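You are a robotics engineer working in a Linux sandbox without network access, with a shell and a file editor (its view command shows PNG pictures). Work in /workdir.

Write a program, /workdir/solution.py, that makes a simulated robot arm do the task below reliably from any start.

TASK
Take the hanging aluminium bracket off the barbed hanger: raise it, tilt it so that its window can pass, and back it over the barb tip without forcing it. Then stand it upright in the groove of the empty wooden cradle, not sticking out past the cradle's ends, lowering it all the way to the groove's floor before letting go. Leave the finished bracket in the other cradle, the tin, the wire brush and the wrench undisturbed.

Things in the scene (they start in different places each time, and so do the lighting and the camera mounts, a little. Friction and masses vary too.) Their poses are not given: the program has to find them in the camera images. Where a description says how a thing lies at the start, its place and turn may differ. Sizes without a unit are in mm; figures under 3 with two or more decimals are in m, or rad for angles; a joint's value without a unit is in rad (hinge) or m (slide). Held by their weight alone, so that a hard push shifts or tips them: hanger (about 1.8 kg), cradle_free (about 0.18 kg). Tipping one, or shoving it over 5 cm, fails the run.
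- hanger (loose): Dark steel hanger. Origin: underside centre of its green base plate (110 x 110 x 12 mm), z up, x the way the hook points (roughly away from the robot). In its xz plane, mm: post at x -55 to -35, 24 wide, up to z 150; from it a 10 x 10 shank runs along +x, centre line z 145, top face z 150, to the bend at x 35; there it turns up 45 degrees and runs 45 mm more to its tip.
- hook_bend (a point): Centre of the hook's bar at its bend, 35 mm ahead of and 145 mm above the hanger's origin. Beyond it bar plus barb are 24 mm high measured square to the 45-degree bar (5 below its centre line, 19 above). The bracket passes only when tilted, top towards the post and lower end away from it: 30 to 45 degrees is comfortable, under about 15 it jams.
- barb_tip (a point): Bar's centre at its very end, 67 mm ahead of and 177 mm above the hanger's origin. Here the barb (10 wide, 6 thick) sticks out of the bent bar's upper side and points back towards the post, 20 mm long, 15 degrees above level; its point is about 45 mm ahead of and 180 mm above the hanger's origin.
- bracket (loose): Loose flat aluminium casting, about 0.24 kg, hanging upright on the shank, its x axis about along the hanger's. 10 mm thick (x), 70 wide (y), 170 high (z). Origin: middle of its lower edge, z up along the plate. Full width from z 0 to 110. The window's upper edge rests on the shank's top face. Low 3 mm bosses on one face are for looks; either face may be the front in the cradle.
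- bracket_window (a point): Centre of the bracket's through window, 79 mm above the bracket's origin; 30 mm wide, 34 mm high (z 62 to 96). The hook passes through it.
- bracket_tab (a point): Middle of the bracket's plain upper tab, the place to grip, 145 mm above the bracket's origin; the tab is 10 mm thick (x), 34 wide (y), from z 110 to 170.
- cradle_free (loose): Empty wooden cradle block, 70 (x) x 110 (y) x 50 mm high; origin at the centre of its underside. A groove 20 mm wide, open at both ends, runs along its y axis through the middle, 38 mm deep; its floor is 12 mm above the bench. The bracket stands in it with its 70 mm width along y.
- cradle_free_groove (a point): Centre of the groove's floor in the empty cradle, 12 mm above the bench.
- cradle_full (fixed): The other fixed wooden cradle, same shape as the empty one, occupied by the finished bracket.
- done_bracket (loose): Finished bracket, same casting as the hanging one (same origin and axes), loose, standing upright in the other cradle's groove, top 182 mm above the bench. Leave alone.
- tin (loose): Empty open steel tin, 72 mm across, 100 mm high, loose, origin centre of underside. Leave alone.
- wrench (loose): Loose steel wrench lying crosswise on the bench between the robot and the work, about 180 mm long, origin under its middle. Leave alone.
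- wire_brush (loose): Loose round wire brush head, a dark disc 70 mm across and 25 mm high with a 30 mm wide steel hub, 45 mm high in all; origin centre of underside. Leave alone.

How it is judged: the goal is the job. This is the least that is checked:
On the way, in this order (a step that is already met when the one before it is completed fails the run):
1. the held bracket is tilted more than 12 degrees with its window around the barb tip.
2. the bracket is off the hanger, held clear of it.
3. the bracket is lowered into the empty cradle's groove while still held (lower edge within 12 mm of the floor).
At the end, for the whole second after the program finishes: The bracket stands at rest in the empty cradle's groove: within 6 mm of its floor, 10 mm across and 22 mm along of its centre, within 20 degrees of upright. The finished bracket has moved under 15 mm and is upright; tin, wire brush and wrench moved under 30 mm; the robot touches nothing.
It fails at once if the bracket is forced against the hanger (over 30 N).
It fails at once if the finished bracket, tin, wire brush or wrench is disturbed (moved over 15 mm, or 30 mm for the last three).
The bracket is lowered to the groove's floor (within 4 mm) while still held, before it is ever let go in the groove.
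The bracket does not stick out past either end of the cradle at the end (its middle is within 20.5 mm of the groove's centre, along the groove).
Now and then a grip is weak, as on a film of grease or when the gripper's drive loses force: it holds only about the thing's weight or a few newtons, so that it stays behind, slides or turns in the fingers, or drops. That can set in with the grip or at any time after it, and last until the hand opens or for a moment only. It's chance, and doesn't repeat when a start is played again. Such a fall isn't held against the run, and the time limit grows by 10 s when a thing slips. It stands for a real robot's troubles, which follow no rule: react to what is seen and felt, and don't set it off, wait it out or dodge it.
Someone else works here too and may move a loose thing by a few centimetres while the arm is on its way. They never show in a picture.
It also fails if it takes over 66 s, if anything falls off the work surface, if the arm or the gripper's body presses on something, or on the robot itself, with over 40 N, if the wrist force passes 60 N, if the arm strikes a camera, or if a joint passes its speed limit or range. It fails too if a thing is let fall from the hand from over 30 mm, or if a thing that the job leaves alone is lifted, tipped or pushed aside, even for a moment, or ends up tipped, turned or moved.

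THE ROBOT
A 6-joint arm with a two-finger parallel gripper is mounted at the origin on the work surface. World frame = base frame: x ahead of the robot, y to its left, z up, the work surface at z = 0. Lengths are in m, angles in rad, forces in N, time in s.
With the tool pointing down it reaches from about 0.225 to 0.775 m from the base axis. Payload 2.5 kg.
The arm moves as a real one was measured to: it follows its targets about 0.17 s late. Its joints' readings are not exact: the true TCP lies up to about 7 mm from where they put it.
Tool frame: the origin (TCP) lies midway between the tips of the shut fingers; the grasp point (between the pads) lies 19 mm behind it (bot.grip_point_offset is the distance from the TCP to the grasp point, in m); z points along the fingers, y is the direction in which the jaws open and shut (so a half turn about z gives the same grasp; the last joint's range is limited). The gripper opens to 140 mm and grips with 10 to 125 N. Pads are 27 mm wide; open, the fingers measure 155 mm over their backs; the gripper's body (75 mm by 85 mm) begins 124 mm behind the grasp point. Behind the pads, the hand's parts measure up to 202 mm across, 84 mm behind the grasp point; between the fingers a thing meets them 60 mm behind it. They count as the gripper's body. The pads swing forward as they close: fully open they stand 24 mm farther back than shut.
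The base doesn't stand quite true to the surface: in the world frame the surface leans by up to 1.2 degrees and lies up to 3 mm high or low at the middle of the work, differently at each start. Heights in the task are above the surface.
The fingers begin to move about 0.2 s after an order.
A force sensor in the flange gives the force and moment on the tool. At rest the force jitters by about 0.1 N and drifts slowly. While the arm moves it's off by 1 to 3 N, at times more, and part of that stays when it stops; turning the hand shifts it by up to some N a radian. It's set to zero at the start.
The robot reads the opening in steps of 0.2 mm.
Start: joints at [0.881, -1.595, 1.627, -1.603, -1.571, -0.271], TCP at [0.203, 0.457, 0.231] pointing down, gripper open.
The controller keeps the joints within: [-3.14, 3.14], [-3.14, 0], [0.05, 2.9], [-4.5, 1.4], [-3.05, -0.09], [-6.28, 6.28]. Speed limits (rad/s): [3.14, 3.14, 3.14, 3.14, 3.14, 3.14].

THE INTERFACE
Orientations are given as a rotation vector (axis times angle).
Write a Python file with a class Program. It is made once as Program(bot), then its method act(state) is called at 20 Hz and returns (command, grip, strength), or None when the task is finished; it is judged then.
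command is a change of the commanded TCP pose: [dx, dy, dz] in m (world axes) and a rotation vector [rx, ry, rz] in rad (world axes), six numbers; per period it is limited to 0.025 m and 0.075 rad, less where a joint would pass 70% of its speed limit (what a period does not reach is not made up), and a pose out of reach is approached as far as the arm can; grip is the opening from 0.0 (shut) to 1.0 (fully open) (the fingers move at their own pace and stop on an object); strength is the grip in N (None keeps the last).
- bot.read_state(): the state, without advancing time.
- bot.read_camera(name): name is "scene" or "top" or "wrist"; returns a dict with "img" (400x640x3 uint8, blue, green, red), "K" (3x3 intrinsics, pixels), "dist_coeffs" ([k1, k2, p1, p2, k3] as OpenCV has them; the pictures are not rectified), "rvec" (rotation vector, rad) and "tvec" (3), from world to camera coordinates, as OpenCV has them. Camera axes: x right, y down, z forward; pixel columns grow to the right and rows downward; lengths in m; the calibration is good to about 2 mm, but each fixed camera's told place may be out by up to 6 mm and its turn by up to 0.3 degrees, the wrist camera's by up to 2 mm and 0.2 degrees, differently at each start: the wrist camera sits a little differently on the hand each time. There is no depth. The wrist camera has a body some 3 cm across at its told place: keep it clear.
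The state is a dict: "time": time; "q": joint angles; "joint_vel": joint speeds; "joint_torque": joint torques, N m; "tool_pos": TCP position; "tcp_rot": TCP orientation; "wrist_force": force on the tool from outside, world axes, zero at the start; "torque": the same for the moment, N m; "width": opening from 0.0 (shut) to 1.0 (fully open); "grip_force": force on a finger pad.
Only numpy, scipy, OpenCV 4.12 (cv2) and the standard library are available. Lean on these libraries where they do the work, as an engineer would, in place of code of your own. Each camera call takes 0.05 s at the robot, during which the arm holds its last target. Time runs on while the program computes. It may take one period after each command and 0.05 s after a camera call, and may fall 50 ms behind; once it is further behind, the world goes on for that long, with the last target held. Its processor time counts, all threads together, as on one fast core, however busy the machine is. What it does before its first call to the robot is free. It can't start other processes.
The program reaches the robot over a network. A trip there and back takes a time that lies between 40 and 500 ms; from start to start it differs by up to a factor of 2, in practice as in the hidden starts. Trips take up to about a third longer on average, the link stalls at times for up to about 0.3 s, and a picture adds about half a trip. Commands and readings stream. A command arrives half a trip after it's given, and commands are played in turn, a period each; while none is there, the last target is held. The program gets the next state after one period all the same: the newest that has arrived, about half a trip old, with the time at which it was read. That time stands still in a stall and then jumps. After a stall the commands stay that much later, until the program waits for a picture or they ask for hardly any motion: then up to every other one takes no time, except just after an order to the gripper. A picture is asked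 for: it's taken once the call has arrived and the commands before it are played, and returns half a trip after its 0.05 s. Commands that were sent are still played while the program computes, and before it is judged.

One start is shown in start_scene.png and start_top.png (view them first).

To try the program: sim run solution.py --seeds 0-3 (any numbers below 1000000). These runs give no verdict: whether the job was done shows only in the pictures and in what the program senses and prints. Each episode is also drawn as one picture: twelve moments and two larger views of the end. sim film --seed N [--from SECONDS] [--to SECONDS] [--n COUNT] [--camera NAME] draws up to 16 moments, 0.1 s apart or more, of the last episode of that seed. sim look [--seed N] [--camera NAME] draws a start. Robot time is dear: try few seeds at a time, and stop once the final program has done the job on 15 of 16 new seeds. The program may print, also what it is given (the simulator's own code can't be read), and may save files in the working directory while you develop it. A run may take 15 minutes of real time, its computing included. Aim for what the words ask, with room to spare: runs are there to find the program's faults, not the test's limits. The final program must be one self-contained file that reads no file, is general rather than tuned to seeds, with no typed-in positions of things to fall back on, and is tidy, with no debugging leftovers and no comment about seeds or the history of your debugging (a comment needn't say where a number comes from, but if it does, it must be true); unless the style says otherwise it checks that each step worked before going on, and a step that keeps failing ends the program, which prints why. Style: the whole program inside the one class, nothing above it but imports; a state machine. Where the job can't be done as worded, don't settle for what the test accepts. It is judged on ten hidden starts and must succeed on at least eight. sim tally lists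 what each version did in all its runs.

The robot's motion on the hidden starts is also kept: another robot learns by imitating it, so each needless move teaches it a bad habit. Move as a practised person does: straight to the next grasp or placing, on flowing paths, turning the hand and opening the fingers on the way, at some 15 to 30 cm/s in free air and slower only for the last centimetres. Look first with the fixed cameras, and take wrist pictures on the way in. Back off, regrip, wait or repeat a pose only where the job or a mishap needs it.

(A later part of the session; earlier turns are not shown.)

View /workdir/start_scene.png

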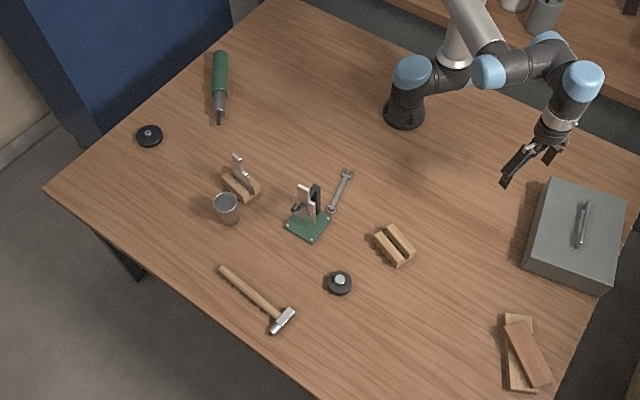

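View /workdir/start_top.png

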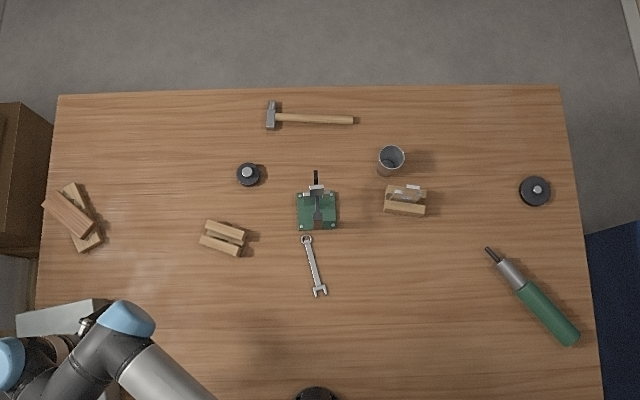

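```bash
cd /workdir; cat > solution.py <<'E'
from collections import deque

import cv2
import numpy as np
from scipy.optimize import approx_fprime


class Program:
    """Takes the bracket off the barbed hanger and stands it in the empty cradle.

    A state machine: each state is a generator that yields one motion step per period
    and returns the name of the next state. Poses are 4x4 matrices; units are m, rad, N, s.
    """

    DT = 0.05

    # Bodies as boxes: centre and half sizes in mm, pitch in degrees.
    HANGER = [(0, 0, 6, 55, 55, 6, 0), (-45, 0, 81, 10, 12, 69, 0), (0, 0, 145, 35, 5, 5, 0),
              (50.9, 0, 160.9, 22.5, 5, 5, -45), (54.7, 0, 177.4, 10, 5, 3, 15)]
    BRACKET = [(0, 0, 31, 5, 35, 31, 0), (0, 25, 79, 5, 10, 17, 0), (0, -25, 79, 5, 10, 17, 0),
               (0, 0, 103, 5, 35, 7, 0), (0, 0, 140, 5, 17, 30, 0)]
    CRADLE = [(0, 0, 6, 35, 55, 6, 0), (22.5, 0, 31, 12.5, 55, 19, 0), (-22.5, 0, 31, 12.5, 55, 19, 0)]
    HANG_Z = 0.054      # bracket's origin above the hanger's when it hangs
    WINDOW_Z = 0.079
    TAB_Z = 0.145
    FLOOR_Z = 0.012
    STROKE = 0.14

    # Tool pointing down with its jaws along x.
    DOWN = np.array([[0, 1, 0, 0], [1, 0, 0, 0], [0, 0, -1, 0], [0, 0, 0, 1.0]])
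    # How far a thing standing on the bench may be from its guessed pose (x, y, z, turns).
    STANDING = np.array([.02, .02, .004, .015, .015, .2])

    TILT = np.radians(39)
    CARRY_Z = 0.22      # height of the carried bracket's lower edge: above all else on the bench
    OPENING = 0.044
    STRENGTH = 25
    FAST, NEAR, CAREFUL, CREEP = 0.28, 0.12, 0.06, 0.015
    ACCEL = 0.7
    LEVER = 0.25        # path length that one radian of turning counts as
    TRIES = 4

    def __init__(self, bot):
        self.bot = bot
        self.hanger_body, self.bracket_body, self.cradle_body = map(self.solid, (self.HANGER, self.BRACKET, self.CRADLE))
        self.hanger = self.bracket = self.cradle = None     # poses in the world
        self.held = None                                    # bracket's pose in the tool frame
        self.mount = None                                   # tool's pose in the wrist camera's frame
        self.camera_shift = np.zeros(3)                     # correction of that camera's told place
        self.opening, self.strength = self.STROKE, self.STRENGTH
        self.forces = deque(maxlen=4)
        self.failures = {}
        self.state = self.target = None
        self.machine = self.run()

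    def act(self, state):
        self.state = state
        self.forces.append(np.array(state["wrist_force"]))
        if self.target is None:
            self.target = self.tool()
        goal = next(self.machine, None)
        if goal is None:
            return None
        command = np.r_[goal[:3, 3] - self.target[:3, 3], self.rotvec(goal @ np.linalg.inv(self.target))]
        self.target = goal
        return command, self.opening / self.STROKE, self.strength

    def run(self):
        name = "survey"
        while name not in ("done", "failed"):
            name = yield from getattr(self, name)()

    def retry(self, why, state):
        """Names the state that deals with a mishap, or gives up if it keeps happening."""
        self.failures[why] = self.failures.get(why, 0) + 1
        if self.failures[why] >= self.TRIES:
            print(f"Giving up: {why}, {self.TRIES} times.")
            return "failed"
        print(f"{self.state['time']:.1f} s: {why}")
        return state

    # ---------------------------------------------------------------- states

    def survey(self):
        """Find the hanger and the empty cradle with the fixed cameras."""
        yield self.target
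        views = [self.picture("top"), self.picture("scene")]
        self.hanger, self.cradle = self.find_hanger(views), self.find_cradle(views)
        if self.hanger is None or self.cradle is None:
            return self.retry("hanger or empty cradle not found", "survey")
        self.bracket = self.hanger @ self.pose((0, 0, self.HANG_Z))
        return "approach"

    def approach(self):
        """Bring the hand above the tab and measure hanger and bracket with the wrist camera."""
        self.opening = self.OPENING
        hover = self.shifted(self.tab_grasp(), z=.075)
        yield from self.follow([(self.shifted(hover, z=.04), self.FAST, .1), (hover, self.FAST, 0)], end=self.CAREFUL)
        view = self.picture("wrist")
        hanger = self.relocate(view, self.hanger_body, self.hanger, .054, [(self.bracket_body, self.bracket)])
        bracket = None if hanger is None else self.find_hanging(view, hanger)
        if bracket is None:
            return self.retry("no bracket seen on the hanger", "survey")
        self.hanger, self.bracket = hanger, bracket
        return "grasp"

    def grasp(self):
        """Straddle the tab, close, and measure how the bracket sits in the hand."""
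        grasp = self.tab_grasp()
        path = [(self.shifted(grasp, z=.055), self.NEAR, .015), (grasp, self.NEAR, 0)]
        if not (yield from self.follow(path, self.pushed(8), start=self.CAREFUL)):
            yield from self.follow([(self.shifted(grasp, z=.075), self.NEAR, 0)])
            return self.retry("the fingers met something on the way to the tab", "approach")
        if not (yield from self.close(.010)):
            return self.retry("the fingers did not close on the tab", "let_hang")
        view = self.picture("wrist")
        hanger = self.relocate(view, self.hanger_body, self.hanger, .012, [(self.bracket_body, self.bracket)])
        bracket = None if hanger is None else self.find_gripped(view, hanger)
        if bracket is None:
            return self.retry("the gripped bracket was not seen on the shank", "let_hang")
        # The tab lies midway between the pads, so what it seems to be off by is the camera's error.
        held = np.linalg.inv(view["tool"]) @ bracket
        error = np.array([0, self.apply(held, (0, 0, self.TAB_Z))[1], 0])
        self.camera_shift -= error
        self.held = self.pose(-error) @ held
        self.hanger = self.pose(-view["tool"][:3, :3] @ error) @ hanger
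        return "tilt"

    def tilt(self):
        """Raise the bracket off the shank and tilt it on the way to the bend."""
        x = self.window_on_hanger()[0]
        path = [(self.on_hook(x, .144, .05), self.CAREFUL, .008),
                (self.on_hook((x + .03) / 2, .146, self.TILT / 2), self.FAST, .02),
                (self.on_bar(.002), self.FAST, 0)]
        free = yield from self.follow(path, self.pushed(8), end=self.CAREFUL / 2)
        view = self.picture("wrist")
        held = self.find_held(view, [(self.hanger_body, self.hanger)])
        if held is None:
            return self.retry("the bracket left the fingers", "let_hang")
        slipped = self.has_slipped(held)
        if slipped or not free:
            self.held = held
            return self.retry("the bracket slipped" if slipped else "the bracket touched the hook", "rehang")
        return "unhook"

    def unhook(self):
        """Back the window over the barb, then swing the bracket upright and carry it over the cradle."""
        path = [(self.on_bar(.012), self.CAREFUL, .005), (self.on_bar(.056), self.CAREFUL, 0)]
        if not (yield from self.follow(path, self.pushed(7), start=self.CAREFUL / 2, end=self.CAREFUL)):
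            return self.retry("the bracket caught on the barb", "rehang")
        return "carry"

    def carry(self):
        grip = np.linalg.inv(self.held)
        clear = self.hanger @ self.pose((.115, 0, self.CARRY_Z), (0, -self.TILT / 3, 0)) @ grip
        path = [(self.on_bar(.08), self.NEAR, .02), (clear, self.FAST, .05),
                (self.in_cradle(self.CARRY_Z), self.FAST, .08), (self.in_cradle(.075), self.FAST, 0)]
        if not (yield from self.follow(path, self.pushed(12), start=self.CAREFUL, end=self.CAREFUL)):
            return self.retry("the bracket was lost on the way", "failed")
        return "align"

    def align(self):
        """Measure the cradle and the held bracket in one wrist picture."""
        view = self.picture("wrist")
        held = self.find_held(view)
        if held is None:
            return self.retry("the bracket left the fingers", "failed")
        if self.has_slipped(held):
            self.held = held
        cradle = self.relocate(view, self.cradle_body, self.cradle, .054, [(self.bracket_body, view["tool"] @ self.held)])
        if cradle is None:
            return self.retry("the cradle was not seen under the bracket", "align")
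        self.cradle = cradle
        return "lower"

    def lower(self):
        """Enter the groove and creep down until its floor is felt."""
        path = [(self.in_cradle(.064), self.NEAR, .008), (self.in_cradle(self.FLOOR_Z + .009), self.CAREFUL, 0),
                (self.in_cradle(self.FLOOR_Z - .012), self.CREEP, 0)]
        touched = not (yield from self.follow(path, self.pushed(4, (0, 0, 1)), start=self.CAREFUL / 2))
        height = (np.linalg.inv(self.cradle) @ self.target @ self.held)[2, 3] - self.FLOOR_Z
        print("height", height)
        return "release"

    def release(self):
        self.opening = .036
        for _ in range(20):
            yield self.target
            if self.state["width"] * self.STROKE > .02:
                break
        self.held = None
        yield from self.follow([(self.target @ self.pose((0, 0, -.08)), self.FAST, 0)])
        self.picture("wrist")
        return "done"

    def rehang(self):
        yield self.target
        return "failed"

    def let_hang(self):
        yield self.target
        return "failed"

    # ---------------------------------------------------------------- tool poses for the job

    def tab_grasp(self):
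        """Square to the hook, on the middle of the tab; higher if a finger would come near the barb."""
        x, y, _ = self.apply(np.linalg.inv(self.hanger) @ self.bracket, (0, 0, self.TAB_Z))
        z = self.HANG_Z + self.TAB_Z - self.bot.grip_point_offset + np.interp(x, (.008, .014), (0, .008))
        return self.hanger @ self.pose((x, y, z)) @ self.DOWN

    def on_hook(self, x, z, tilt):
        """Puts the held bracket's window at (x, z) on the hanger, its top tilted towards the post."""
        bracket = self.pose((x, 0, z), (0, -tilt, 0)) @ self.pose((0, 0, -self.WINDOW_Z))
        return self.hanger @ bracket @ np.linalg.inv(self.held)

    def on_bar(self, along):
        """Centres the tilted window on bar plus barb (7 mm above the bar's axis), `along` past the bend."""
        return self.on_hook(.035 + (along - .007) * .5 ** .5, .145 + (along + .007) * .5 ** .5, self.TILT)

    def in_cradle(self, z):
        """Holds the bracket upright on the groove's axis with its lower edge z above the bench."""
        return self.cradle @ self.pose((0, 0, z)) @ np.linalg.inv(self.held)

    def window_on_hanger(self):
        return self.apply(np.linalg.inv(self.hanger) @ self.target @ self.held, (0, 0, self.WINDOW_Z))

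    # ---------------------------------------------------------------- motion and touch

    def tool(self):
        return self.pose(self.state["tool_pos"], self.state["tcp_rot"])

    def follow(self, waypoints, guard=None, start=0.0, end=0.0):
        """Move through (pose, speed, corner radius) waypoints. False if the guard stopped the move."""
        origin = self.target
        nodes = [np.r_[T[:3, 3], self.rotvec(T @ np.linalg.inv(origin)) * self.LEVER]
                 for T in [origin] + [w[0] for w in waypoints]]
        points, limits = [nodes[0]], [start]
        for i, (_, speed, radius) in enumerate(waypoints, 1):
            corner = nodes[i]
            back, ahead = nodes[i - 1] - corner, nodes[min(i + 1, len(waypoints))] - corner
            a, b = (corner + d * min(.5, radius / (np.linalg.norm(d) + 1e-9)) for d in (back, ahead))
            u = np.linspace(0, 1, 25)[1:, None]
            points += [*(points[-1] + u * (a - points[-1])), *((1 - u) ** 2 * a + 2 * u * (1 - u) * corner + u ** 2 * b)]
            limits += [speed] * (2 * len(u))
        points, limits = np.array(points), np.array(limits)
        keep = np.r_[True, np.linalg.norm(np.diff(points, axis=0), axis=1) > 1e-7]
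        points, v = points[keep], limits[keep]
        if len(points) < 3:
            return True
        ds = np.linalg.norm(np.diff(points, axis=0), axis=1)
        bend = np.linalg.norm(np.diff(np.diff(points, axis=0) / ds[:, None], axis=0), axis=1) / (ds[1:] + ds[:-1]) * 2
        v[1:-1] = np.minimum(v[1:-1], np.maximum(np.sqrt(1.5 * self.ACCEL / (bend + 1e-9)), self.CREEP))
        v[-1] = end
        for i in range(len(ds)):
            v[i + 1] = min(v[i + 1], np.sqrt(v[i] ** 2 + 2 * self.ACCEL * ds[i]))
        for i in reversed(range(len(ds))):
            v[i] = min(v[i], np.sqrt(v[i + 1] ** 2 + 2 * self.ACCEL * ds[i]))
        times = np.r_[0, np.cumsum(2 * ds / (v[1:] + v[:-1]))]
        for t in np.linspace(0, times[-1], int(np.ceil(times[-1] / self.DT)) + 1)[1:]:
            if guard is not None and guard():
                yield from self.halt()
                return False
            p = np.array([np.interp(t, times, column) for column in points.T])
            goal = self.pose(turn=p[3:] / self.LEVER) @ origin
            goal[:3, 3] = p[:3]
            yield goal
        return True

    def halt(self):
        """The arm trails its target: take the target back to where the arm is now."""
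        here = self.tool()
        gap = self.offset(self.target, here)
        origin = self.target
        steps = 1 + int(max(np.linalg.norm(gap[:3]) / .02, np.linalg.norm(gap[3:]) / .06))
        for k in range(1, steps + 1):
            yield origin @ self.pose(*np.split(gap * k / steps, 2))

    def pushed(self, limit, direction=None):
        """A guard that trips when the wrist force changes by the limit or the held bracket is gone."""
        rest = np.median(self.forces, axis=0)

        def guard():
            change = self.forces[-1] - rest
            force = np.linalg.norm(change) if direction is None else change @ direction
            return force > limit or (self.held is not None and self.empty_handed())
        return guard

    def empty_handed(self):
        return self.state["width"] * self.STROKE < .005

    def close(self, size):
        """Close the fingers. True if they come to rest on something of the given size."""
        self.opening = 0.0
        widths = deque(maxlen=3)
        for _ in range(40):
            yield self.target
            widths.append(self.state["width"] * self.STROKE)
            if self.state["grip_force"] > 2 and np.ptp(widths) < .0005 or self.empty_handed():
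                break
        return abs(widths[-1] - size) < .004

    # ---------------------------------------------------------------- finding things

    def find_hanger(self, views):
        """The green square gives the place; the hook's edges tell which way it points."""
        lo, hi, res = np.array([.2, -.56]), (.8, .56), .004
        green = 0
        for view in views:
            plan = self.plan_view(view, .012, lo, hi, res)
            green = np.maximum(green, np.clip((plan[..., 1] / plan[..., [0, 2]].max(-1) - 1.05) * 8, 0, 1))
        yaws = np.radians(np.arange(-45, 45, 6))
        scores = np.array([cv2.filter2D(green, -1, 2 * self.patch(a, .055, .055, res) - self.patch(a, .067, .067, res))
                           for a in yaws])
        k, *cell = np.unravel_index(scores.argmax(), scores.shape)
        fits = []
        for quarter in (-1, 0, 1):
            T = self.pose((*(lo + np.array(cell) * res), 0), (0, 0, yaws[k] + quarter * np.pi / 2))
            T = self.search(views[0], self.hanger_body, T, (.012, .012, 0), .003, self.turns(2, 4, 4))
            fits.append(self.fit(views[0], self.hanger_body, T, self.STANDING))
        T, agreement = max(fits, key=lambda f: f[1])
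        return T if agreement > .45 else None

    def find_cradle(self, views):
        """Two plain light strips with a darker groove between, and no metal standing in it."""
        lo, hi, res = np.array([.25, -.52]), (.76, .52), .004
        plan = self.plan_view(views[0], .05, lo, hi, res)
        light = np.log(plan[..., 1] + plan[..., 2])
        yaws = np.radians(np.arange(-90, 90, 7.5))
        scores = []
        for a in yaws:
            top, groove, wide, long = (self.patch(a, *h, res) for h in ((.035, .055), (.01, .055), (.043, .055), (.035, .063)))
            strips, groove, sides, ends = (m / m.sum() for m in (top - groove, groove, wide - top, long - top))
            mean = cv2.filter2D(light, -1, strips)
            spread = np.sqrt(np.maximum(cv2.filter2D(light ** 2, -1, strips) - mean ** 2, 0))
            scores.append((mean - cv2.filter2D(light, -1, .4 * groove + .35 * sides + .25 * ends)) / (spread + .08))
        best, turn = np.max(scores, 0), np.argmax(scores, 0)
        candidates = []
        for _ in range(3):
            i, j = np.unravel_index(best.argmax(), best.shape)
            T = self.pose((*(lo + np.array([i, j]) * res), 0), (0, 0, yaws[turn[i, j]]))
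            T, agreement = self.fit(views[0], self.cradle_body, T, self.STANDING)
            if agreement > .5:
                candidates.append((agreement + best[i, j] / 4 - 2 * self.metal(views[0], T @ self.pose((0, 0, self.FLOOR_Z))), T))
            cv2.circle(best, (int(j), int(i)), 15, -9, -1)
        return max(candidates, key=lambda c: c[0])[1] if candidates else None

    def metal(self, view, bracket):
        """Share of grey along the upper faces of an upright bracket at this pose."""
        y = np.linspace(-.03, .03, 21)
        points = np.stack([[np.full_like(y, x), y, np.where(abs(y) < .017, .17, .11)] for x in (-.006, 0, .006)]).transpose(0, 2, 1)
        uv = self.project(view, self.apply(bracket, points)).astype(np.float32)
        colour = cv2.remap(view["img"], uv, None, cv2.INTER_LINEAR) + 1.0
        return ((colour[..., 0] / colour[..., 2]).max(0) > .82).mean()

    def relocate(self, view, body, guess, span, others=()):
        """Pose of a thing on the bench that is within the span of the guess, or None."""
        wide = span > .02
        T = self.search(view, body, guess, (span, span, 0), .003, self.turns(2, 16 if wide else 4, 4), () if wide else others)
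        moved = T @ np.linalg.inv(guess)
        T, agreement = self.fit(view, body, T, self.STANDING, [(b, moved @ P if body is self.hanger_body else P) for b, P in others])
        return T if agreement > .45 else None

    def find_hanging(self, view, hanger):
        others = [(self.hanger_body, hanger)]
        T = hanger @ self.pose((0, 0, self.HANG_Z))
        T = self.search(view, self.bracket_body, T, (.032, .01, 0), .002, self.turns(2, 12, 4), others)
        T, agreement = self.fit(view, self.bracket_body, T, (.02, .004, .001, .03, .03, .1), others)
        return T if agreement > .45 else None

    def find_gripped(self, view, hanger):
        """The bracket flat between the pads, its window's upper edge still on the shank."""
        others = [(self.hanger_body, hanger)]
        T = view["tool"] @ self.DOWN
        rest = self.apply(np.linalg.inv(T) @ hanger, (self.offset(hanger, T)[0], 0, .15))
        T = T @ self.pose((0, rest[1], rest[2] - .096))
        T = self.search(view, self.bracket_body, T, (.003, .009, 0), .0015, [np.zeros(3)], others)
        T, agreement = self.fit(view, self.bracket_body, T, (.003, .004, .0003, .03, .002, .002), others)
        return T if agreement > .45 else None

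    def find_held(self, view, others=()):
        """The bracket's pose in the hand, where it can only slide and turn in its own plane; None if gone."""
        if self.empty_handed():
            return None
        T, agreement = self.fit(view, self.bracket_body, view["tool"] @ self.held, (.0005, .004, .004, .05, .002, .002), others)
        return np.linalg.inv(view["tool"]) @ T if agreement > .4 else None

    def has_slipped(self, held):
        window = self.apply(np.linalg.inv(self.held) @ held, (0, 0, self.WINDOW_Z)) - (0, 0, self.WINDOW_Z)
        return np.linalg.norm(window) > .003 or abs(self.offset(self.held, held)[3]) > .06

    # ---------------------------------------------------------------- pictures and edge models

    def picture(self, name):
        view = dict(self.bot.read_camera(name))
        view["T"] = self.pose(view["tvec"], view["rvec"])
        view["hand"] = []
        if name == "wrist":
            state = self.bot.read_state()
            if self.mount is None:
                self.mount = view["T"] @ self.pose(state["tool_pos"], state["tcp_rot"])
            view["tool"] = np.linalg.inv(view["T"]) @ self.mount
            view["T"] = view["T"] @ self.pose(-view["tool"][:3, :3] @ self.camera_shift)
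            view["hand"] = [(self.hand_body(state["width"]), view["tool"])]
        view["eye"] = np.linalg.inv(view["T"])[:3, 3]
        view["smooth"] = cv2.GaussianBlur(view["img"].astype(np.float32), (3, 3), .6) + 25
        # Per pixel: the doubled angle of the colour gradient as a vector, of length 1 on a strong edge.
        tint = cv2.transform(cv2.log(view["smooth"]), 2 * np.eye(3) - 1 / 3)
        gx, gy = (cv2.Sobel(tint, -1, *d, scale=.125) for d in ((1, 0), (0, 1)))
        xx, xy, yy = (cv2.transform(g, np.ones((1, 3)) / 3) for g in (gx * gx, gx * gy, gy * gy))
        view["grain"] = cv2.GaussianBlur(cv2.merge([xx - yy, 2 * xy]) / (xx + yy + .003)[..., None], (5, 5), .8)
        return view

    def hand_body(self, width):
        """Boxes that cover the gripper's body, pads and links, in the tool frame."""
        half, back = width * self.STROKE / 2, .024 * width ** 2
        boxes = [((0, 0, -.17), (.04, .045, .03))]
        for side in (-1, 1):
            boxes += [((0, side * (half + .0065), -.034 - back), (.015, .006, .035)),
                      ((0, side * (half + .042), -.1 - back), (.022, .04, .045))]
        return dict(frames=np.array([self.pose(c) for c, _ in boxes]), halves=np.array([h for _, h in boxes]))

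    def solid(self, boxes):
        """A body made of boxes, with points every 4 mm on its outer edges, grouped in short runs."""
        boxes = np.array(boxes, float)
        frames = np.array([self.pose(b[:3] / 1000, (0, np.radians(b[6]), 0)) for b in boxes])
        halves = boxes[:, 3:6] / 1000
        points, tangents, runs = [], [], []
        for F, half in zip(frames, halves):
            for axis in range(3):
                along, u, v = np.roll(np.eye(3), -axis, 0)
                n = max(2, round(half[axis] / .002))
                line = np.outer((np.arange(n) + .5) / n * 2 - 1, along * half)
                corners = np.array([u + v, u - v, -u - v, v - u])
                for corner in corners:
                    p = line + corner * half
                    probes = self.apply(F, p[:, None] + corners * 2e-4)
                    filled = np.any([(abs(self.apply(np.linalg.inv(G), probes)) < h).all(-1)
                                     for G, h in zip(frames, halves)], 0)
                    p = self.apply(F, p[filled.sum(1) == 1])
                    runs += list(len(points) + np.arange(len(p)) // 4)
                    points += list(p)
                    tangents += [F[:3, axis]] * len(p)
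        return dict(frames=frames, halves=halves, points=np.array(points), tangents=np.array(tangents), runs=np.array(runs))

    @staticmethod
    def hidden(eye, points, scene):
        """Which points the (body, pose) pairs of the scene hide from the eye."""
        inverse = np.linalg.inv(np.concatenate([T @ body["frames"] for body, T in scene]))
        halves = np.concatenate([body["halves"] for body, _ in scene]) - 1e-4
        origin = inverse[:, :3, :3] @ eye + inverse[:, :3, 3]
        rays = (points - eye) @ inverse[:, :3, :3].transpose(0, 2, 1) + 1e-12
        a, b = (-halves - origin)[:, None] / rays, (halves - origin)[:, None] / rays
        near, far = np.minimum(a, b).max(-1), np.maximum(a, b).min(-1)
        return ((near < far) & (near < 1) & (far > 0)).any(0)

    def edges(self, view, body, T, others, reach):
        """Per visible run of edge: middle, normal in the picture, weight, and contrast along the normal."""
        world = self.apply(T, body["points"])
        uv = self.project(view, world)
        inside = ((uv > 4) & (uv < np.array(view["img"].shape[1::-1]) - 5)).all(1)
        seen = inside & ~self.hidden(view["eye"], world, [(body, T), *others, *view["hand"]])
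        if seen.sum() < 8:
            return None
        along = self.project(view, world[seen] + body["tangents"][seen] @ T[:3, :3].T * .004) - uv[seen]
        length = np.linalg.norm(along, axis=1) + 1e-9
        normal = along[:, ::-1] * (1, -1) / length[:, None]
        grid = uv[seen, None] + np.arange(-reach - .5, reach + .75, .5)[:, None] * normal[:, None]
        profile = cv2.remap(view["smooth"], grid.astype(np.float32), None, cv2.INTER_LINEAR, borderMode=cv2.BORDER_REPLICATE)
        _, first, count = np.unique(body["runs"][seen], return_index=True, return_counts=True)
        middle, normal, profile, length = ((np.add.reduceat(x, first).T / count).T
                                           for x in (body["points"][seen], normal, profile, length))
        slope = (profile[:, 2:] - profile[:, :-2]) / profile.mean(1, keepdims=True)
        contrast = np.linalg.norm(2 * slope - slope.mean(-1, keepdims=True), axis=-1) / 3 ** .5
        return middle, normal, np.sqrt(np.minimum(length * count / 10, 1)), contrast

    def search(self, view, body, centre, spans, step, turns, others=()):
        """The pose, on a grid of shifts and turns about the centre, whose edges best match the picture."""
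        axes = [np.arange(-round(s / step), round(s / step) + 1) * step for s in spans]
        shifts = np.stack(np.meshgrid(*axes), -1).reshape(-1, 3) @ centre[:3, :3].T
        best, best_score = centre, -np.inf
        for turn in turns:
            T = centre @ self.pose(turn=turn)
            found = self.edges(view, body, T, others, 1)
            if found is None:
                continue
            points, normal, weight, _ = found
            uv = self.project(view, self.apply(T, points) + shifts[:, None]).astype(np.float32)
            grain = cv2.remap(view["grain"], uv, None, cv2.INTER_LINEAR).reshape(len(shifts), -1)
            wanted = np.c_[normal[:, 0] ** 2 - normal[:, 1] ** 2, 2 * normal.prod(1)] * weight[:, None] ** 2
            score = grain @ wanted.ravel() / (weight ** 2).sum()
            if score.max() > best_score:
                best, best_score = self.pose(shifts[score.argmax()]) @ T, score.max()
        return best

    def fit(self, view, body, prior, sigma, others=()):
        """Lay the body's edges on the picture's, within about sigma of the prior. Also the share that agrees."""
        def pose(z):
            return prior @ self.pose(*np.split(z * sigma, 2))

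        z, agreement = np.zeros(6), 0.0
        for reach in (4, 3, 2, 2):
            found = self.edges(view, body, pose(z), others, reach)
            if found is None:
                return prior, 0.0
            points, normal, weight, contrast = found
            steps = np.arange(-reach, reach + .25, .5)[1:-1]
            left, mid, right = contrast[:, :-2], contrast[:, 1:-1], contrast[:, 2:]
            merit = ((mid >= left) & (mid > right)) * np.sqrt(np.minimum(mid, .3)) * np.exp(-(steps / reach) ** 2)
            k = merit.argmax(1)
            left, mid, right = (c[np.arange(len(k)), k] for c in (left, mid, right))
            miss = steps[k] + np.clip(.25 * (right - left) / np.maximum(2 * mid - left - right, 1e-6), -.25, .25)
            trust = (merit.max(1) > 0) * np.clip((mid - .015) / .06, 0, 1)
            J = approx_fprime(z, lambda x: (self.project(view, self.apply(pose(x), points)) * normal).sum(1), 1e-4)
            goal, error = J @ z + miss, miss
            for _ in range(6):      # reweighted least squares with a Cauchy loss
                W = (weight * trust / .4) ** 2 / (1 + (4 * error / reach) ** 2)
                z = np.linalg.solve(J.T * W @ J + np.eye(6), J.T * W @ goal)
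                error = goal - J @ z
            agreement = np.average(trust * np.exp(-error ** 2), weights=weight)
        return pose(z), agreement

    def plan_view(self, view, z, lo, hi, res):
        """The picture resampled on the level plane at height z: rows along x, columns along y."""
        x, y = np.meshgrid(np.arange(lo[0], hi[0], res), np.arange(lo[1], hi[1], res), indexing="ij")
        uv = self.project(view, np.stack([x, y, np.full_like(x, z)], -1)).astype(np.float32)
        return cv2.remap(view["img"], uv, None, cv2.INTER_LINEAR, borderMode=cv2.BORDER_REPLICATE).astype(np.float32) + 1

    @staticmethod
    def patch(yaw, half_x, half_y, res):
        """Mask of a turned rectangle for plan views."""
        n = round(.096 / res)
        x, y = np.mgrid[-n:n + 1, -n:n + 1] * res
        u, v = x * np.cos(yaw) + y * np.sin(yaw), y * np.cos(yaw) - x * np.sin(yaw)
        return (np.clip((half_x - abs(u)) / res + .5, 0, 1) * np.clip((half_y - abs(v)) / res + .5, 0, 1)).astype(np.float32)

    def project(self, view, points):
        """Pixels of world points, with radial distortion; far quicker than cv2.projectPoints on big grids."""
        p = self.apply(view["T"], points)
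        x, y = (p[..., i] / np.maximum(p[..., 2], 1e-3) for i in (0, 1))
        r2 = np.minimum(x * x + y * y, 2)
        K, k = view["K"], view["dist_coeffs"]
        scale = 1 + r2 * (k[0] + r2 * (k[1] + r2 * k[4]))
        return np.stack([x * scale * K[0][0] + K[0][2], y * scale * K[1][1] + K[1][2]], -1)

    # ---------------------------------------------------------------- pose arithmetic

    @staticmethod
    def pose(position=(0, 0, 0), turn=(0, 0, 0)):
        T = np.eye(4)
        T[:3, :3], T[:3, 3] = cv2.Rodrigues(np.array(turn, float))[0], position
        return T

    @staticmethod
    def rotvec(T):
        return cv2.Rodrigues(T[:3, :3])[0].ravel()

    @staticmethod
    def apply(T, points):
        return np.asarray(points) @ T[:3, :3].T + T[:3, 3]

    @staticmethod
    def turns(axis, span, step):
        """Rotation vectors about one axis, from -span to span degrees."""
        return np.outer(np.radians(np.arange(-span, span + step / 2, step)), np.eye(3)[axis])

    def shifted(self, T, z):
        return self.pose((0, 0, z)) @ T

    def offset(self, A, B):
        """B seen from A, as position and rotation vector."""
        D = np.linalg.inv(A) @ B
        return np.r_[D[:3, 3], self.rotvec(D)]
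E
python3 - <<'E'
s=open('/workdir/solution.py').read()
s=s.replace('''        views = [self.picture("top"), self.picture("scene")]
''','''        views = [self.picture("top"), self.picture("scene")]
        if self.mount is None:
            camera = self.bot.read_camera("wrist")
            self.mount = self.pose(camera["tvec"], camera["rvec"]) @ self.tool()
''').replace('''            state = self.bot.read_state()
            if self.mount is None:
                self.mount = view["T"] @ self.pose(state["tool_pos"], state["tcp_rot"])
''','').replace('self.hand_body(state["width"])','self.hand_body(self.state["width"])')
open('/workdir/solution.py','w').write(s)
E
cat > devtail.py <<'E'


import pickle, time
Base = Program
class Program(Base):
    def __init__(s, bot):
        s.log=[];s.pics=[];s.name='';s.fn=f'/workdir/data/r{time.time():.4f}.pk'
        for n in dir(Base):
            import inspect
            f=getattr(Base,n)
            if inspect.isgeneratorfunction(f) and f.__code__.co_argcount==1 and n not in('run','halt','settle'): setattr(s,n,s.wrap(n,f))
        super().__init__(bot)
    def wrap(s,n,f):
        def g():
            s.name=n;print(f"[{s.state['time']:.1f}] {n}");s.save() if n in('lost','rehang') else 0
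            return (yield from f(s))
        return g
    def save(s): pickle.dump((s.log,s.pics),open(s.fn,'wb'))
    def act(s,st):
        try: r=super().act(st)
        except Exception: s.save();print(s.fn);raise
        s.log.append((st,s.target,s.name,s.opening,s.held))
        if r is None: s.save();print(s.fn)
        return r
    def picture(s,n):
        v=super().picture(n);v['fits']=[];v['name']=n;v['state']=s.name;v['time']=s.state['time']
        v['ctx']={k:(None if getattr(s,k) is None else getattr(s,k).copy()) for k in('hanger','bracket','cradle','held','mount','camera_shift')};v['st']=s.state
        s.pics.append({k:v[k] for k in v if k not in('smooth','grain')});return v
    def fit(s,v,b,prior,sigma,others=()):
        T,q=super().fit(v,b,prior,sigma,others);nm='hanger' if b is s.hanger_body else 'bracket' if b is s.bracket_body else 'cradle'
        v['fits'].append((nm,T,q))
        if v['name']=='wrist':
            ref=v['tool']@s.held if nm=='bracket' and s.held is not None else getattr(s,nm)
            print('     ',nm,np.round(s.offset(ref,T)*[1e3,1e3,1e3,57.3,57.3,57.3],1).tolist(),round(q,2))
        return T,q
E
cat > go.sh <<'E'
cd /workdir; cat solution.py devtail.py $2 > dev.py; sim run dev.py --seeds $1 | tee last.txt
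E
cat > off.py <<'E'
import pickle,glob,time,re,sys
from solution import *
import numpy as np,cv2
np.set_printoptions(suppress=True,linewidth=200,precision=2)
class Bot:
    grip_point_offset=.0188
    def read_camera(s,n): return {k:s.d[n][k] for k in('img','K','dist_coeffs','rvec','tvec')}
bot=Bot();s=Program(bot)
def load(v):
    bot.d={v['name']:v};s.state=v['st']
    for k,x in v['ctx'].items():setattr(s,k,x)
    return s.picture(v['name'])
def crop(v,items,half=70,z=4):
    c=s.project(v,s.apply(items[-1][1],items[-1][0]['points']).mean(0))
    M=np.array([[z,0,(half-c[0])*z],[0,z,(half-c[1])*z]]);im=cv2.warpAffine(v['img'],M,(2*half*z,2*half*z),flags=cv2.INTER_CUBIC)
    for k,(b,T) in enumerate(items):
        w=s.apply(T,b['points'])
        for p in s.project(v,w[~s.hidden(v['eye'],w,items+v['hand'])]):
            cv2.circle(im,tuple(np.round(M@[*p,1]).astype(int).tolist()),1,[(0,0,255),(255,0,0),(0,255,255)][k%3],-1)
    return im
def d6(A,B): return np.round(s.offset(A,B)*[1e3,1e3,1e3,57.3,57.3,57.3],1)
def grid(I,n,f='m.png'):
    I=list(I)
    while len(I)%n:I.append(I[0]*0)
    cv2.imwrite(f,np.vstack([np.hstack(I[i:i+n]) for i in range(0,len(I),n)]))
def last(): return re.findall(r'/workdir/data/r\S+pk',open('last.txt').read())
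def show(files,n=5,half=66,z=3):
    I=[]
    for f in files:
        for v in pickle.load(open(f,'rb'))[1]:
            if v['name']=='wrist':
                d={nm:(getattr(s,nm+'_body'),T) for nm,T,q in v['fits']}
                im=crop(v,list(d.values()) or [(s.cradle_body,v['ctx']['cradle'])],half,z);cv2.putText(im,'%s %.1f'%(v['state'],v['time']),(5,20),0,.6,(255,255,255),2);I.append(im)
    grid(I,n)
def trace(f,names=None,k=1):
    for st,T,n,o,h in pickle.load(open(f,'rb'))[0][::k]:
        if names is None or n in names:print('%.2f'%st['time'],n,st['tool_pos']*1000,(T[:3,3]-st['tool_pos'])*1000,st['wrist_force'],st['torque'],'%.1f %.1f'%(st['width']*140,st['grip_force']))
E
cat > t2.py <<'E'
from off import *
I=[]
for f in sorted(glob.glob('data/p*')):
    bot.d=pickle.load(open(f,'rb'));t=time.time();V=[s.picture('top'),s.picture('scene')]
    L=[];fit=Program.fit
    def ff(v,b,*a):
        T,q=fit(s,v,b,*a);L.append(round(q,2) if b is s.hanger_body else (round(q,2),round(s.metal(v,T@s.pose((0,0,.012))),2)));return T,q
    s.fit=ff
    H=s.find_hanger(V);C=s.find_cradle(V);print(str(L).replace('np.float64',''),H[:2,3],C[:2,3],round(time.time()-t,2))
    I+=[crop(V[0],[(s.hanger_body,H)],40,3),crop(V[0],[(s.cradle_body,C)],40,3)]
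grid(I,8)
E
OMP_NUM_THREADS=1 python3 t2.py; bash go.sh 0-1
```

View /workdir/m.png

```text
[(0.46), (0.72), (0.48), ((0.84), (0.0)), ((0.85), (0.67)), ((0.19), (0.0))] [0.51 0.32] [0.67 0.05] 0.33
[(0.38), (0.66), (0.48), ((0.9), (0.0)), ((0.21), (0.0)), ((0.7), (0.95))] [ 0.41 -0.29] [0.48 0.03] 0.3
[(0.56), (0.69), (0.5), ((0.9), (0.0)), ((0.8), (0.9)), ((0.3), (0.0))] [ 0.47 -0.2 ] [ 0.69 -0.02] 0.28
[(0.52), (0.78), (0.6), ((0.83), (0.0)), ((0.75), (0.71)), ((0.24), (0.0))] [0.53 0.06] [0.57 0.26] 0.28
[(0.5), (0.75), (0.58), ((0.83), (0.0)), ((0.23), (0.0)), ((0.39), (0.05))] [0.55 0.06] [ 0.55 -0.31] 0.29
[(0.4), (0.69), (0.39), ((0.92), (0.0)), ((0.8), (0.62)), ((0.31), (0.0))] [0.52 0.19] [ 0.54 -0.09] 0.28
[(0.39), (0.59), (0.45), ((0.65), (0.0)), ((0.87), (0.81)), ((0.3), (0.0))] [ 0.48 -0.33] [0.54 0.31] 0.34
[(0.48), (0.7), (0.49), ((0.89), (0.0)), ((0.72), (1.0)), ((0.2), (0.0))] [ 0.44 -0.31] [0.55 0.12] 0.29
[(0.5), (0.66), (0.46), ((0.77), (0.0)), ((0.82), (0.9)), ((0.31), (0.0))] [0.38 0.4 ] [ 0.47 -0.2 ] 0.29
[(0.4), (0.66), (0.53), ((0.92), (0.0)), ((0.24), (0.0)), ((0.17), (0.0))] [ 0.44 -0.22] [0.49 0.15] 0.31
[(0.5), (0.73), (0.44), ((0.94), (0.0)), ((0.75), (0.81)), ((0.22), (0.0))] [ 0.52 -0.13] [0.63 0.08] 0.28
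[(0.47), (0.7), (0.48), ((0.75), (0.0)), ((0.84), (0.76)), ((0.23), (0.0))] [ 0.38 -0.33] [0.44 0.11] 0.3
[(0.5), (0.72), (0.47), ((0.87), (0.0)), ((0.45), (0.0)), ((0.19), (0.0))] [ 0.43 -0.19] [0.65 0.03] 0.29
[(0.5), (0.68), (0.46), ((0.94), (0.0)), ((0.73), (0.95)), ((0.43), (0.0))] [0.43 0.17] [0.68 0.1 ] 0.28
[(0.61), (0.78), (0.53), ((0.79), (0.0)), ((0.76), (1.0)), ((0.26), (0.0))] [ 0.51 -0.01] [0.43 0.33] 0.29
[(0.39), (0.68), (0.37), ((0.76), (0.0)), ((0.77), (0.9)), ((0.38), (0.0))] [0.44 0.17] [ 0.48 -0.23] 0.29
seed 0: stopped at 10.69 s: the program stopped with an error, or used up its computing time (10.69 s, 0.23 s of it while the program computed)
  peaks (forces smoothed over 0.04 s; joint_speed as a share of its limit): {'wrist_N': 4.11, 'joint_speed': 0.48}
  printed:
    Traceback (most recent call last):
      File "/workdir/dev.py", line 593, in act
        try: r=super().act(st)
               ~~~~~~~~~~~^^^^
      File "/workdir/dev.py", line 64, in act
        command = np.r_[goal[:3, 3] - self.target[:3, 3], self.rotvec(goal @ np.linalg.inv(self.target))]
                        ~~~~^^^^^^^
    TypeError: string indices must be integers, not 'tuple'
    [0.0] survey
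    [0.0] approach
          hanger [2.3, -5.4, 5.1, -0.0, -1.3, 1.3] 0.73
          bracket [-6.0, -4.7, 4.9, -0.1, -1.4, 4.2] 0.75
    [3.8] grasp
          hanger [0.1, 0.3, -1.0, 0.1, -0.2, -0.2] 0.81
          bracket [-0.6, 0.6, -1.0, 0.2, 0.1, -2.9] 0.72
    [5.3] tilt
          bracket [0.2, -0.5, 1.5, -0.5, 0.0, -0.0] 0.77
    [6.8] unhook
    [7.9] carry
          bracket [0.2, -0.6, -1.2, -0.3, 0.0, -0.0] 0.59
          cradle [-1.8, -2.5, 5.7, -1.5, -0.0, 0.5] 0.88
    /workdir/data/r1799214223.8644.pk
seed 1: stopped at 9.57 s: the program stopped with an error, or used up its computing time (9.57 s, 0.28 s of it while the program computed)
  peaks (forces smoothed over 0.04 s; joint_speed as a share of its limit): {'wrist_N': 3.8, 'joint_speed': 0.5}
  printed:
    Traceback (most recent call last):
      File "/workdir/dev.py", line 593, in act
        try: r=super().act(st)
               ~~~~~~~~~~~^^^^
      File "/workdir/dev.py", line 64, in act
        command = np.r_[goal[:3, 3] - self.target[:3, 3], self.rotvec(goal @ np.linalg.inv(self.target))]
                        ~~~~^^^^^^^
    TypeError: string indices must be integers, not 'tuple'
    [0.0] survey
    [0.0] approach
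          hanger [8.1, -11.6, 4.1, -0.4, -0.2, 0.3] 0.67
          bracket [1.0, -11.1, 3.9, -0.4, 0.0, -2.2] 0.74
    [3.1] grasp
          hanger [-0.1, 0.3, 1.4, -0.1, -0.4, 0.3] 0.73
          bracket [-1.2, 0.1, 1.5, -0.1, -0.3, 2.4] 0.62
    [4.6] tilt
          bracket [-0.0, 0.8, -0.5, 0.1, 0.0, -0.0] 0.56
    [6.1] unhook
    [7.2] carry
          bracket [-0.0, -0.5, -0.7, -0.1, 0.0, 0.0] 0.71
          cradle [9.9, -8.3, 4.2, -0.5, -0.2, 0.2] 0.75
    /workdir/data/r1799214223.8287.pk
seed 0 drawn, picture: /workdir/pics/film_26_0.png
seed 1 drawn, picture: /workdir/pics/film_26_1.png
2 run
```

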